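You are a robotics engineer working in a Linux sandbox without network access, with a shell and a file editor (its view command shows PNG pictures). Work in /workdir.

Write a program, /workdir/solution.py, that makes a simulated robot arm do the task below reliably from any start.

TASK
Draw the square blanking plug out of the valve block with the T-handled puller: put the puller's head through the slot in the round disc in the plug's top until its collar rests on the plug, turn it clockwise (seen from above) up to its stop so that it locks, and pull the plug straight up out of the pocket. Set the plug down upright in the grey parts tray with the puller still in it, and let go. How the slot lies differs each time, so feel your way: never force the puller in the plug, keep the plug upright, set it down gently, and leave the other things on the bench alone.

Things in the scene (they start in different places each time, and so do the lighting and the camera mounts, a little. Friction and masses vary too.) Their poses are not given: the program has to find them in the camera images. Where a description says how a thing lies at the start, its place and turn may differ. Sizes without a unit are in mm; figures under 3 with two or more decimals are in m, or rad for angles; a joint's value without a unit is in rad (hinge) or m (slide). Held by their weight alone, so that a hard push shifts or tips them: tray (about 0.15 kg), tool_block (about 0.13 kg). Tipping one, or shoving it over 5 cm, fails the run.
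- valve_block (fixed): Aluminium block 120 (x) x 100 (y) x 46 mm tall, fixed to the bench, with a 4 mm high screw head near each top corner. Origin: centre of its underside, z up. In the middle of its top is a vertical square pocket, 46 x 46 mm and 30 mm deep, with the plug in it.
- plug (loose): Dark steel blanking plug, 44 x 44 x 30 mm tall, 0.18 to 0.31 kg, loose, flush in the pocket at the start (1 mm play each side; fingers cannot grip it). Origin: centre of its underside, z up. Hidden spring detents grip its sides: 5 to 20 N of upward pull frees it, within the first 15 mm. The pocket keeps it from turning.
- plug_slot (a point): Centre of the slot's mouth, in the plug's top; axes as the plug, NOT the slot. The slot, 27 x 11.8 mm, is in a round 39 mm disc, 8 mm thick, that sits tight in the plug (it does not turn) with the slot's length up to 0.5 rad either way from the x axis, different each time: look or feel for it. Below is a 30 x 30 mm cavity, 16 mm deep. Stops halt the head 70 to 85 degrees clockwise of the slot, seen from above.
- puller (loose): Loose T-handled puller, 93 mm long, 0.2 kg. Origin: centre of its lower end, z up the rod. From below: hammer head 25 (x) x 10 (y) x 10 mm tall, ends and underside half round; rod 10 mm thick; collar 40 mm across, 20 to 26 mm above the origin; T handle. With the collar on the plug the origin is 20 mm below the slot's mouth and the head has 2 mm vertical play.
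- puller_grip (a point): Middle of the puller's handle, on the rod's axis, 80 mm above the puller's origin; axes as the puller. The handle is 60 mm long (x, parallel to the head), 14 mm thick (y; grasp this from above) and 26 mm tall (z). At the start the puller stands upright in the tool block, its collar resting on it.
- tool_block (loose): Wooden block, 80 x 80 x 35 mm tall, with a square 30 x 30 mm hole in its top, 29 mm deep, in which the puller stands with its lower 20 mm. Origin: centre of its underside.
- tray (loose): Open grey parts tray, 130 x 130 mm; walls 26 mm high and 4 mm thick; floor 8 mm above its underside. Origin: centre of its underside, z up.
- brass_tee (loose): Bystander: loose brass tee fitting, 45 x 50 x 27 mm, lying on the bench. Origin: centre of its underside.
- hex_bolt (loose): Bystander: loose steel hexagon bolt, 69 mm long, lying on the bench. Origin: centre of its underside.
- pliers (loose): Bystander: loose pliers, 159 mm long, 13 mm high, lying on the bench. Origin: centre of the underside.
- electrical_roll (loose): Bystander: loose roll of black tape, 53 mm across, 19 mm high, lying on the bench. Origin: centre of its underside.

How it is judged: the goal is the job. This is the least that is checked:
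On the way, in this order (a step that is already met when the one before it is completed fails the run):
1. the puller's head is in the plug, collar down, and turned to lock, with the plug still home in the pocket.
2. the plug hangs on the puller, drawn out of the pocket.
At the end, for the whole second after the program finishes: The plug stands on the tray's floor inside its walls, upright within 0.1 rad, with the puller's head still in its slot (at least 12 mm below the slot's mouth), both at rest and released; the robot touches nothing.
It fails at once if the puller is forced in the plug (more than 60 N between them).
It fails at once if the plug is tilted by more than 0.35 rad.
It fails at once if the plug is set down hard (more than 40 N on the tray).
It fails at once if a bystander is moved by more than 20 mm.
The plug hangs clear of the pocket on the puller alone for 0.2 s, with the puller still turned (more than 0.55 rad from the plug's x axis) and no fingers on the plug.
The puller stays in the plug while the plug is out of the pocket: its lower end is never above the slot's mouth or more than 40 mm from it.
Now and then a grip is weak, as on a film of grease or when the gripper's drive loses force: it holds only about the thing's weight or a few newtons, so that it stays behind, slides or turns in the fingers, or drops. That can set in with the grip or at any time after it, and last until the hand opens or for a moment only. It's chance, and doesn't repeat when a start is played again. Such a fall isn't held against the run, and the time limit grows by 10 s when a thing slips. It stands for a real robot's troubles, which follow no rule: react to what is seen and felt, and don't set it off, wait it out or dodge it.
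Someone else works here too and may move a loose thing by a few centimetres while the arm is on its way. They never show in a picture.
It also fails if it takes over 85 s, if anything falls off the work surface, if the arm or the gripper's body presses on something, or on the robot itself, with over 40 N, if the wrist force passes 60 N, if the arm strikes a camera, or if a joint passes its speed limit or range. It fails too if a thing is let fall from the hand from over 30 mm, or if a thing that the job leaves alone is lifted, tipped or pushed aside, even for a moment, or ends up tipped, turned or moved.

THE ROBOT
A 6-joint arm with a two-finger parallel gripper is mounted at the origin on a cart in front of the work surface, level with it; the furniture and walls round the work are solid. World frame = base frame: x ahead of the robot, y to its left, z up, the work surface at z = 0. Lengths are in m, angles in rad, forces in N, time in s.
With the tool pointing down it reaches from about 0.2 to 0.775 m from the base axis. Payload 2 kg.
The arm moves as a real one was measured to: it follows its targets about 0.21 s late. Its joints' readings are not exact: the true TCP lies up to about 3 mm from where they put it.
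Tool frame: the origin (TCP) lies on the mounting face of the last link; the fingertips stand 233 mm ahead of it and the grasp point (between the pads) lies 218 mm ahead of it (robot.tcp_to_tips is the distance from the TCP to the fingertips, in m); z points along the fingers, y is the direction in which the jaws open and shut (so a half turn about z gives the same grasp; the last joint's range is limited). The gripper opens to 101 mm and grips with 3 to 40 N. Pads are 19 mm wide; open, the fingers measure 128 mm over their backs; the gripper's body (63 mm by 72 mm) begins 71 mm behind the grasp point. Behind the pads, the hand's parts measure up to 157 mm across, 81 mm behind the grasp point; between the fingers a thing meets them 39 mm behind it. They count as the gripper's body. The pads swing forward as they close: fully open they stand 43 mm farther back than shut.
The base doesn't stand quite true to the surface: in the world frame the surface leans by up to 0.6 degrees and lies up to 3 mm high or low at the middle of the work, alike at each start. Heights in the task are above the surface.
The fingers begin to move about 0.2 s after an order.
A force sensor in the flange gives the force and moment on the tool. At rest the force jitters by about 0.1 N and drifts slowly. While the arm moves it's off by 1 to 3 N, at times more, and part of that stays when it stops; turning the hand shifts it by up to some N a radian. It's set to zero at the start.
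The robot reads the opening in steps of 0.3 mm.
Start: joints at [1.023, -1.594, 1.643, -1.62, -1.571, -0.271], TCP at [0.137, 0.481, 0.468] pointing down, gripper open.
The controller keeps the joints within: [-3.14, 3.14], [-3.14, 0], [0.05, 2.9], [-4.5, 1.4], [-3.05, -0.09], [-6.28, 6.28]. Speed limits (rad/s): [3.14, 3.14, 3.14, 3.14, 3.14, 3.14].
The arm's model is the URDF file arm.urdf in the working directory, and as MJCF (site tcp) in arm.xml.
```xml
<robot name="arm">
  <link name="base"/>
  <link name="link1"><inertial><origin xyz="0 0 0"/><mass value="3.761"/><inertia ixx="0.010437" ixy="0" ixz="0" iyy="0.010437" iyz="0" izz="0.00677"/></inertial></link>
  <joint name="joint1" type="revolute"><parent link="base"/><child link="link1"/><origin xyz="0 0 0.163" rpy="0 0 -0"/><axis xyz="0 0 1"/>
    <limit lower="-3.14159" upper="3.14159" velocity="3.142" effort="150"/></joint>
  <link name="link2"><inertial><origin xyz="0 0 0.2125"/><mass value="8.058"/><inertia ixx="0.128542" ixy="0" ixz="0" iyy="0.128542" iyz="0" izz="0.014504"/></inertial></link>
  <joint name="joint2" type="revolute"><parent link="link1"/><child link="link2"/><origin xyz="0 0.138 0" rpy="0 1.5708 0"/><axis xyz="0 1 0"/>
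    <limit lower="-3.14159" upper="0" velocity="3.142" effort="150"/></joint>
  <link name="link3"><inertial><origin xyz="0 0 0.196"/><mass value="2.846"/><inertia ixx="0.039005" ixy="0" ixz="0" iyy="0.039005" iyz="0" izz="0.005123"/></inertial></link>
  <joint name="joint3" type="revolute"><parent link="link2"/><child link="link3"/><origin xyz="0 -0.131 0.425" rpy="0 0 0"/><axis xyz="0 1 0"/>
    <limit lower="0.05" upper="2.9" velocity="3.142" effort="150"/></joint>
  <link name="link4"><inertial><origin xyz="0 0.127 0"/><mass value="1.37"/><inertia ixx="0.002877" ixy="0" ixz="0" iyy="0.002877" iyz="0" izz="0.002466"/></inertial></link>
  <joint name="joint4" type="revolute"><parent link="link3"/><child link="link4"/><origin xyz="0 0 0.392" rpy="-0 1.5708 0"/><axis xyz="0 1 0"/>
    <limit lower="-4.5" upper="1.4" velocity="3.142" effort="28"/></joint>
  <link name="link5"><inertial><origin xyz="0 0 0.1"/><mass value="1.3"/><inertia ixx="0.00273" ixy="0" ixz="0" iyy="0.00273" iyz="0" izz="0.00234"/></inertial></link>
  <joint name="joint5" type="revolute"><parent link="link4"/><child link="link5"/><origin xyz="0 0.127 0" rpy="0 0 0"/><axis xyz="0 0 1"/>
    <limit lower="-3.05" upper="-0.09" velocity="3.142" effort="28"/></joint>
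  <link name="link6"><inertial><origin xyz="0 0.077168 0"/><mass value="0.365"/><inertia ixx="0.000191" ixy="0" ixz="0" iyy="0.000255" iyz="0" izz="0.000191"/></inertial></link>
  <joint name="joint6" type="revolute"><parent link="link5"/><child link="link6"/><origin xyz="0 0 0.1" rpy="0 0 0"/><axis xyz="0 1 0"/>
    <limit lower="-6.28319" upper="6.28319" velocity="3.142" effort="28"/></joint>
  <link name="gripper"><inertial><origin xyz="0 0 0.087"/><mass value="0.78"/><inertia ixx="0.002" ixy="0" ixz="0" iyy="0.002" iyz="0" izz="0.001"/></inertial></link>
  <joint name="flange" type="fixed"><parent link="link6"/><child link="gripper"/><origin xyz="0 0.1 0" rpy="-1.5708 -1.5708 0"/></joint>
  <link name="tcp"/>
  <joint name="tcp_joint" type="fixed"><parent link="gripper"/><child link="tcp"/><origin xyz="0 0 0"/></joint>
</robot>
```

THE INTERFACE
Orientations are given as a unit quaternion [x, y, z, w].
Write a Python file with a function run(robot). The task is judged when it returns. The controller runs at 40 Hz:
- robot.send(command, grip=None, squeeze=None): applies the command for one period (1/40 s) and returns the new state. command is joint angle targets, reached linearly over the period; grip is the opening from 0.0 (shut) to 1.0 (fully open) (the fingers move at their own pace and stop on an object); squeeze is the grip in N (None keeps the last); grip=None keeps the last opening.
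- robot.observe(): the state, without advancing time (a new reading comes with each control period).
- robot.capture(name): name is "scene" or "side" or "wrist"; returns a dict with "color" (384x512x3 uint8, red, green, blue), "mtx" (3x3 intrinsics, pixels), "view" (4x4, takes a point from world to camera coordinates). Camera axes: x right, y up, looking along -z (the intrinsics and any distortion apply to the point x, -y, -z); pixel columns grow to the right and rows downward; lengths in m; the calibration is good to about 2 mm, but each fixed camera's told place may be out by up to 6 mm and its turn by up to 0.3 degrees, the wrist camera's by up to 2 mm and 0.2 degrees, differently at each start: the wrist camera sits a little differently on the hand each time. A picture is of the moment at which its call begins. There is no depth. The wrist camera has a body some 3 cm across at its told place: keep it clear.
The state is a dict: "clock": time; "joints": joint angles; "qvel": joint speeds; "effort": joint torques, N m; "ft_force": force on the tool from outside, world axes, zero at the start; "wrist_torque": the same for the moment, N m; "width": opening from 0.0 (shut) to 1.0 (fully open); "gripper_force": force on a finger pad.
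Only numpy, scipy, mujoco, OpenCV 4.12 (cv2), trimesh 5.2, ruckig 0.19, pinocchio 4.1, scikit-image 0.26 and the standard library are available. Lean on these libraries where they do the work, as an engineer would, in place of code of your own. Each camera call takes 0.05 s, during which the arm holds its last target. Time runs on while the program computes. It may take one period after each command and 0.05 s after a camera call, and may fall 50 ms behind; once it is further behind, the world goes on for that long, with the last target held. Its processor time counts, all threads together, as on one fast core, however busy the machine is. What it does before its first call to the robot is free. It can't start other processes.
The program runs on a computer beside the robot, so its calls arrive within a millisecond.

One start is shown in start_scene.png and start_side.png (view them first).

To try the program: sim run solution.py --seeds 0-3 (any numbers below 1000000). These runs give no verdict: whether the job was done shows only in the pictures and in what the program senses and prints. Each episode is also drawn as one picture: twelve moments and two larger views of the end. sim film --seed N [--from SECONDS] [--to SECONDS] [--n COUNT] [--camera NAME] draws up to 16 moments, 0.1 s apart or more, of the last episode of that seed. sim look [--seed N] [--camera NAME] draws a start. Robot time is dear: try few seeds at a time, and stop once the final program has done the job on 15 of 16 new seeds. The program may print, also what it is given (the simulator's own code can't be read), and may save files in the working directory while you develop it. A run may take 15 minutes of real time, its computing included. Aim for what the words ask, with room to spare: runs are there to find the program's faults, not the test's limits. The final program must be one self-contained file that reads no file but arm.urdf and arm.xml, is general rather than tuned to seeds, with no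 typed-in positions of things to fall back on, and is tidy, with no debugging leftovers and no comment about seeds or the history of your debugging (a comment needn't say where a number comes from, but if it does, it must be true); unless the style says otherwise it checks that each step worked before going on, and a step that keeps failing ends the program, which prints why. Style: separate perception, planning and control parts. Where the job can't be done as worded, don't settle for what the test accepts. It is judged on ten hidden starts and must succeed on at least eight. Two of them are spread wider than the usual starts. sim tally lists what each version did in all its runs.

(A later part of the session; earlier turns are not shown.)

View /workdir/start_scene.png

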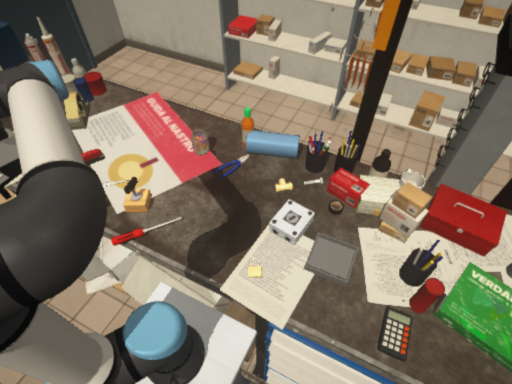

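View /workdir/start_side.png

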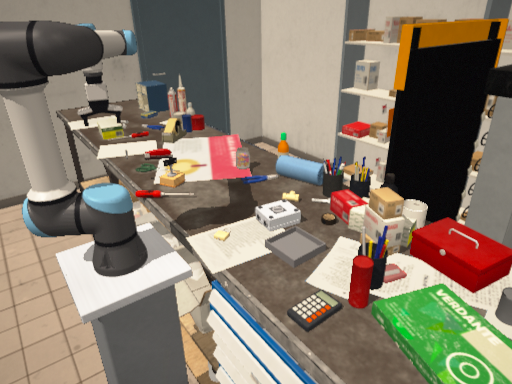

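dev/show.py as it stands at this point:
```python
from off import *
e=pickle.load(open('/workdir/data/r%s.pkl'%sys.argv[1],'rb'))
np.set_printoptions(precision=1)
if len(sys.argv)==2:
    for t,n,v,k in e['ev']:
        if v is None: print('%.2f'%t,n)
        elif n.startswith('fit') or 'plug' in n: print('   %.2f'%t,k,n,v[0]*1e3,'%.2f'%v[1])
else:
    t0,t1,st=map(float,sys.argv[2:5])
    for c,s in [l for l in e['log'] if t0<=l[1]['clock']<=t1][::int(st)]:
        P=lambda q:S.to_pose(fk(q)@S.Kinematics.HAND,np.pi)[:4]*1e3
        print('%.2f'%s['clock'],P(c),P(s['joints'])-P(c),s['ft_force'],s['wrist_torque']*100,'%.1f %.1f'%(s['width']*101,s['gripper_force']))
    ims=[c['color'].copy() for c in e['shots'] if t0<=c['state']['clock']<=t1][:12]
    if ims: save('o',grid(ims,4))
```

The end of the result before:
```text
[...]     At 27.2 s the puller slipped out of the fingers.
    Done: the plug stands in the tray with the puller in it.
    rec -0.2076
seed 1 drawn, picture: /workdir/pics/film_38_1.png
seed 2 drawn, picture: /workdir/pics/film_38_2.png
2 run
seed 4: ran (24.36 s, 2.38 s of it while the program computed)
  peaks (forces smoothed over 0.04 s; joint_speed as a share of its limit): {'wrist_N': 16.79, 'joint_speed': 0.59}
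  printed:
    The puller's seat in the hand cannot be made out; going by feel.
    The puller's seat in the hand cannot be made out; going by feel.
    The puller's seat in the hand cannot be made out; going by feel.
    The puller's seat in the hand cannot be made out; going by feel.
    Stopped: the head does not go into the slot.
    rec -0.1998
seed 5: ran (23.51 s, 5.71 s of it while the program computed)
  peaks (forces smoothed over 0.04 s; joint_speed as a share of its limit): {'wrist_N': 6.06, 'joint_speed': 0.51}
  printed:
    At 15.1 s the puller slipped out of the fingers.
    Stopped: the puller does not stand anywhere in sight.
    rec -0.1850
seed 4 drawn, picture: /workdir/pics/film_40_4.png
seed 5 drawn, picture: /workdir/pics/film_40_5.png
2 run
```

```bash
cd /workdir; sim film --seed 4 --from 14 --to 20 --n 12 --camera wrist; sim film --seed 2 --from 26.5 --to 38 --n 12 --camera wrist; cd dev; python3 show.py -0.1998 14 16.5 3
```

View /workdir/pics/film_40_5.png

```text
picture: /workdir/pics/part_0_4.png
picture: /workdir/pics/part_1_2.png
14.02 [ 488.3   -4.4  138.2 2635.8] [  5.8 -42.4  -0.1 215.2] [ 4.4 -0.4 -0.3] [  9.4 -15.1  -3.7] 15.5 11.9
14.09 [ 487.4    2.9  138.2 2598.8] [  4.7 -32.7   0.  166.7] [ 6.1  0.8 -0.2] [  7.8 -15.7  -2.9] 18.3 0.0
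14.17 [ 487.1    5.9  138.2 2583.6] [  3.3 -22.    0.1 113.3] [ 5.9 -0.6 -0.5] [ 10.5 -22.3  -2.5] 18.3 0.2
14.24 [ 487.     6.4  138.2 2581.6] [  1.9 -12.6   0.1  66.3] [ 4.8 -0.5 -0.5] [ 14.1 -16.3  -2.5] 18.3 0.1
14.32 [ 487.     6.4  138.2 2581.6] [ 1.2 -6.9  0.2 35.6] [ 3.3 -2.4  7.2] [-20.3   1.5  -1.5] 12.7 35.4
14.39 [ 487.     6.4  138.2 2581.6] [ 0.6 -3.6  0.2 18.4] [ 3.6 -2.6  1.8] [-80.1  13.5  -1.4] 12.7 36.5
14.59 [ 487.     6.4  138.2 2581.6] [ 0.3 -0.8  0.4  2.8] [ 4.4 -2.7  4.4] [-64.5 -13.3  -1.7] 12.7 36.4
14.67 [ 487.     6.4  138.2 2581.2] [ 0.3 -0.5  0.4  1.7] [ 4.9 -2.1  4.3] [-64.8 -15.6  -1.7] 12.7 36.4
14.74 [ 486.9    6.4  138.2 2579.7] [ 0.4 -0.5  0.3  2.3] [ 4.4 -2.8  4.3] [-67.  -10.9  -1.2] 12.7 36.4
14.82 [ 486.7    6.5  138.2 2576.8] [ 0.6 -0.5  0.3  4.4] [ 4.5 -2.9  4.1] [-61.9   3.3  -1.2] 12.7 36.4
14.89 [ 486.4    6.7  138.  2572.5] [ 0.8 -0.7  0.4  7.1] [ 3.7 -2.2  4.2] [-35.6  38.1  -4.2] 12.7 36.5
14.97 [ 486.1    7.   137.6 2567.8] [ 1.  -0.8  0.7  9.6] [ 3.5 -1.3  4.9] [ 2.3 38.6 -5.2] 12.7 35.6
15.04 [ 485.8    7.2  137.  2563.5] [ 1.2 -0.8  1.  10.9] [ 3.8 -1.5  3.7] [11.5 23.1 -4. ] 12.7 34.6
15.12 [ 485.6    7.4  136.5 2560.4] [ 1.  -0.8  0.9 10.4] [ 4.3 -1.1 -0.8] [ 1.  10.8 -3.1] 12.7 33.4
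15.19 [ 485.6    7.6  136.2 2558.9] [ 0.6 -0.5  0.5  8.3] [ 4.2 -1.  -1.9] [20.6 23.4 -2. ] 12.7 33.4
15.27 [ 485.5    7.6  136.1 2558.6] [ 0.3 -0.2  0.1  5.7] [ 3.7 -0.8 -1.7] [26.7 33.4 -0. ] 12.7 33.4
15.34 [ 485.5    7.6  136.1 2558.6] [ 0.  -0.  -0.1  3.4] [ 4.1 -1.1 -1. ] [29.9 36.  -0.6] 12.7 33.4
15.42 [ 485.5    7.6  136.1 2558.6] [-0.1  0.1 -0.2  1.9] [ 3.6 -0.9 -0.5] [30.3 39.  -1.8] 12.7 33.4
15.49 [ 485.5    7.6  136.1 2558.6] [-0.1  0.1 -0.2  1.1] [ 3.8 -0.6 -1. ] [31.1 39.1 -1.6] 12.7 33.4
15.57 [ 485.5    7.6  136.1 2558.6] [-0.1  0.1 -0.2  0.6] [ 3.9 -1.2 -1. ] [30.7 40.  -0.3] 12.7 33.4
15.64 [ 485.5    7.6  136.1 2558.6] [-0.2  0.1 -0.2  0.3] [ 4.1 -0.7 -0.7] [30.7 40.5 -0.2] 12.7 33.4
15.72 [ 485.5    7.6  135.7 2558.6] [-0.2  0.1  0.2  0.2] [ 3.9 -1.2 -0.8] [30.9 38.4 -1.3] 12.7 33.4
15.79 [ 485.5    7.6  135.1 2558.6] [-0.2  0.1  0.7  0.1] [ 3.6 -1.  -0.4] [30.  37.5 -0.7] 12.7 33.4
15.87 [ 485.5    7.6  134.5 2558.6] [-0.2  0.1  1.   0.1] [ 3.9 -1.2 -0.6] [30.4 40.7 -1.4] 12.7 33.4
15.94 [ 485.5    7.6  133.9 2558.6] [-0.2  0.   1.2  0.1] [ 3.9 -1.2 -0.7] [29.9 38.1  0.4] 12.7 33.4
16.02 [ 485.5    7.6  133.3 2558.6] [-0.1  0.1  1.3  0.1] [ 3.8 -1.1 -0.5] [34.8 35.9  1.1] 12.7 33.5
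16.09 [ 485.5    7.6  132.7 2558.6] [-0.1  0.1  1.4  0. ] [ 3.8 -0.4  0.5] [46.3 25.9  4.5] 12.7 33.4
16.17 [ 485.5    7.6  132.1 2559.1] [ 0.   0.1  1.6 -0.4] [3.4 0.3 1.8] [62.1 14.8 11.2] 12.7 33.2
16.24 [ 485.6    7.6  131.5 2560.9] [ 0.2  0.1  1.8 -2.1] [2.2 1.6 5.6] [84.3 19.4 14.1] 12.7 33.9
16.43 [ 485.7    7.8  133.5 2558.9] [ 0.2  0.2 -0.2  0.4] [2.4 1.1 5. ] [82.7 25.2 11.2] 12.7 33.9
```

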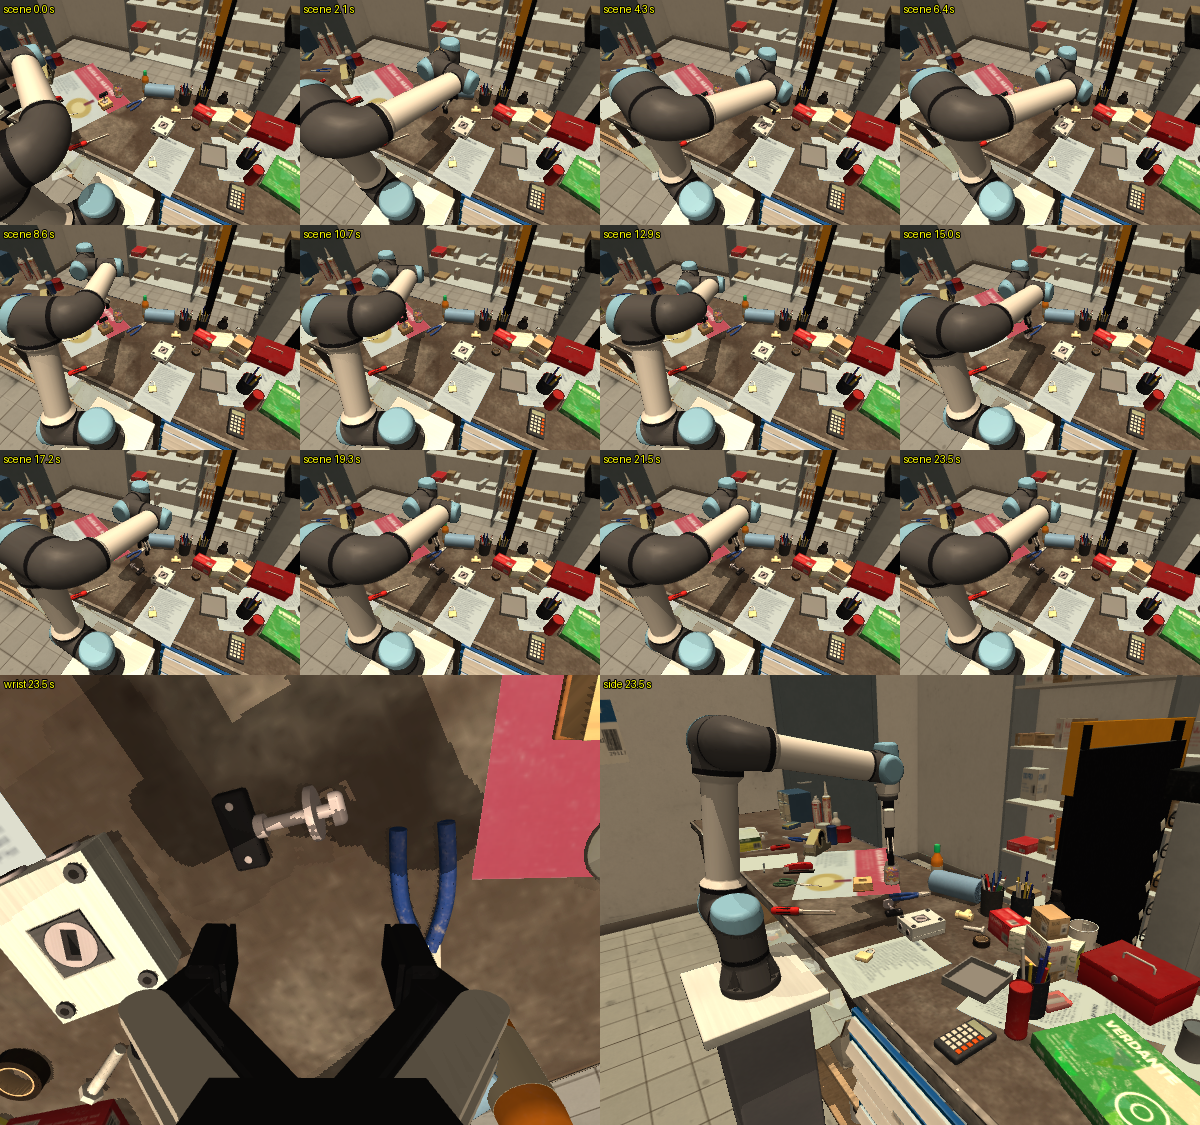

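View /workdir/pics/part_0_4.png

View /workdir/pics/part_1_2.png

```bash
cd /workdir/dev; python3 show.py -0.1998 | tail -28; python3 show.py -0.1998 14 24 400
```

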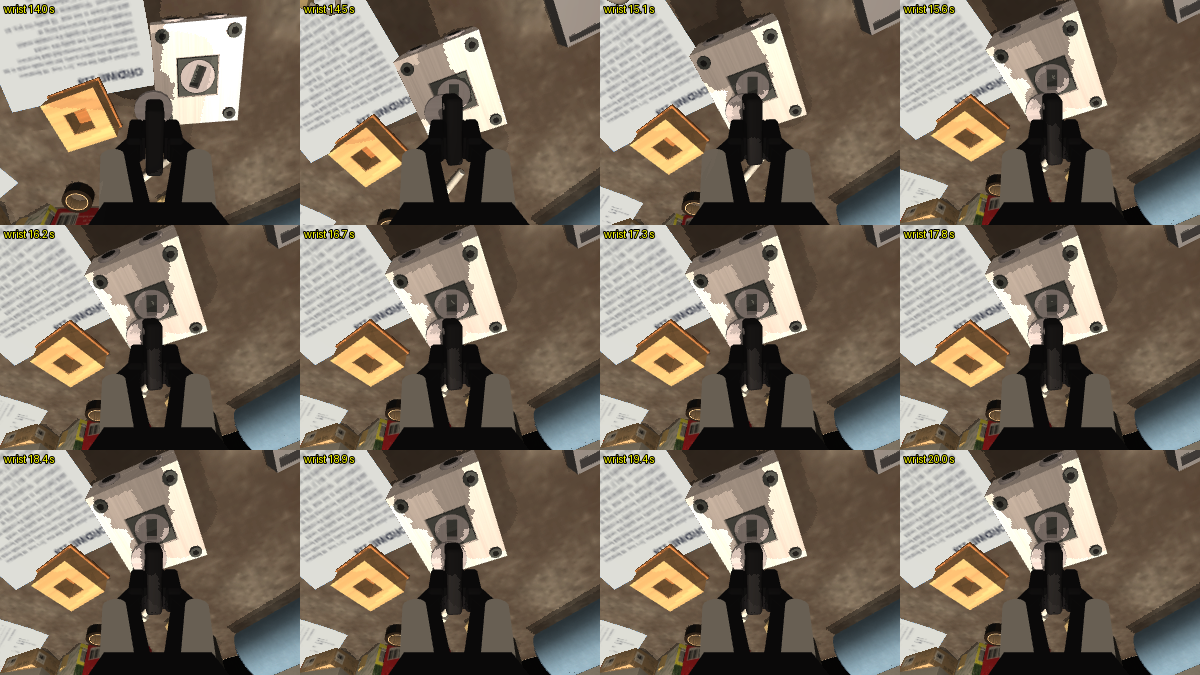

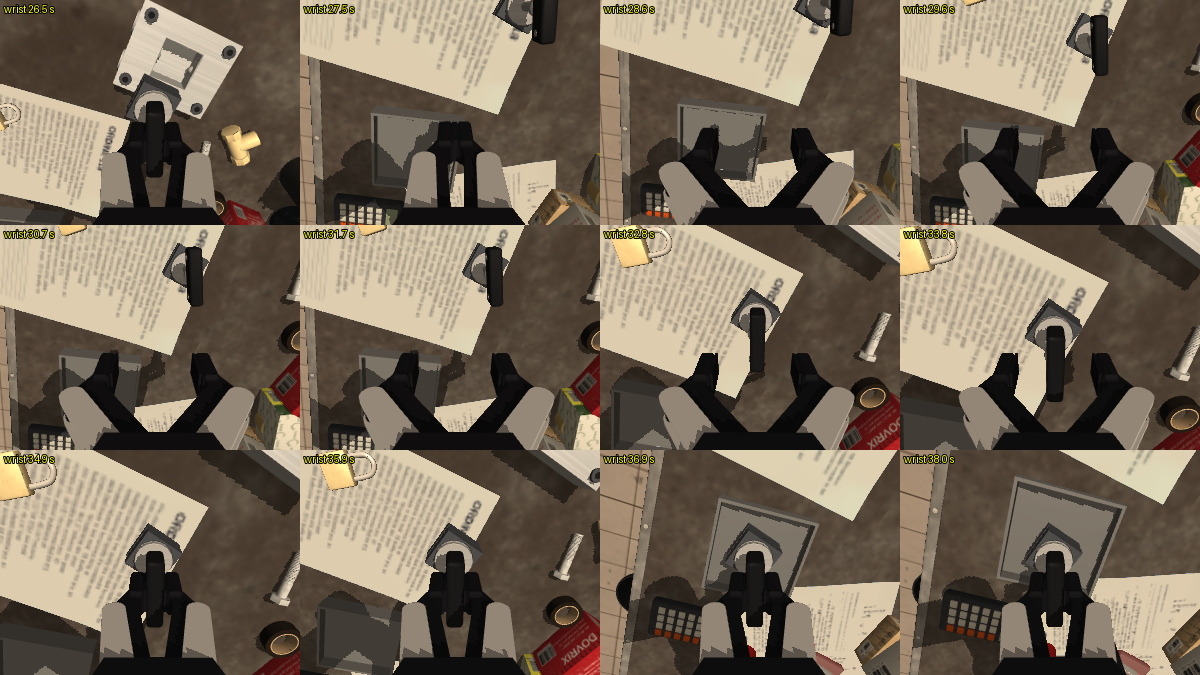

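```text
   11.17 7 fit_pose:puller_outline [ 505.1 -151.5   12.3 3372.8    0.     0. ] 0.93
12.09 carry_to_slot
   12.59 8 fit_pose:held_outline [ -0.3   0.  -80.6   0.9  10.3   0. ] 0.95
14.44 insert
   14.44 9 fit_pose:held_outline [ -0.5   0.1 -79.3  27.   21.    0. ] 0.27
   14.44 9 fit_pose:held_outline [  20.     0.7  -86.3   23.1 -244.1    0. ] 0.61
   16.27 10 fit_pose:held_outline [  20.5    0.9  -86.2   27.4 -245.8    0. ] 0.49
   16.27 10 fit_pose:held_outline [ -12.4   -0.1 -103.4    1.4   79.3    0. ] 0.45
   16.76 11 fit_pose:held_outline [  20.2    0.9  -86.6   26.5 -243.4    0. ] 0.51
   16.76 11 fit_pose:held_outline [ -12.1   -0.2 -102.1    8.4   86.5    0. ] 0.46
   17.80 12 fit_pose:held_outline [  21.5    0.9  -84.9   22.1 -244.4    0. ] 0.49
   17.80 12 fit_pose:held_outline [ -11.7   -0.1 -101.5   -1.4   88.8    0. ] 0.43
   18.30 13 fit_pose:held_outline [  21.2    0.9  -85.5   17.7 -241.9    0. ] 0.53
   18.30 13 fit_pose:held_outline [-12.9   0.1 -99.8   0.2 123.8   0. ] 0.44
   19.18 14 fit_pose:held_outline [  21.8    0.9  -84.8   17.4 -241.     0. ] 0.51
   19.18 14 fit_pose:held_outline [  35.9    0.4  -70.5    2.  -305.2    0. ] 0.50
   19.47 15 fit_pose:held_outline [  21.8    0.9  -84.8   18.5 -242.     0. ] 0.52
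   19.47 15 fit_pose:held_outline [  36.     0.4  -70.3    2.7 -305.3    0. ] 0.53
   20.39 16 fit_pose:held_outline [  22.5    0.8  -84.9   20.3 -251.4    0. ] 0.53
   20.39 16 fit_pose:held_outline [-11.1   0.1 -99.4  14.2 110.7   0. ] 0.42
   20.62 17 fit_pose:held_outline [  22.2    0.8  -85.3   19.6 -251.     0. ] 0.54
   20.62 17 fit_pose:held_outline [ -11.6    0.  -100.6    9.   105.1    0. ] 0.45
   21.54 18 fit_pose:held_outline [  21.7    0.8  -85.5   17.  -250.8    0. ] 0.49
   21.54 18 fit_pose:held_outline [-10.8   0.  -99.2   3.  103.7   0. ] 0.44
   21.84 19 fit_pose:held_outline [  21.7    0.8  -85.5   16.8 -251.8    0. ] 0.56
   21.84 19 fit_pose:held_outline [-10.5   0.1 -99.2   4.3 101.5   0. ] 0.47
   22.78 20 fit_pose:held_outline [  21.6    0.8  -85.5   15.8 -252.1    0. ] 0.50
   22.78 20 fit_pose:held_outline [-11.5   0.1 -99.    3.6 115.7   0. ] 0.43
14.02 [ 488.3   -4.4  138.2 2635.8] [  5.8 -42.4  -0.1 215.2] [ 4.4 -0.4 -0.3] [  9.4 -15.1  -3.7] 15.5 11.9
```

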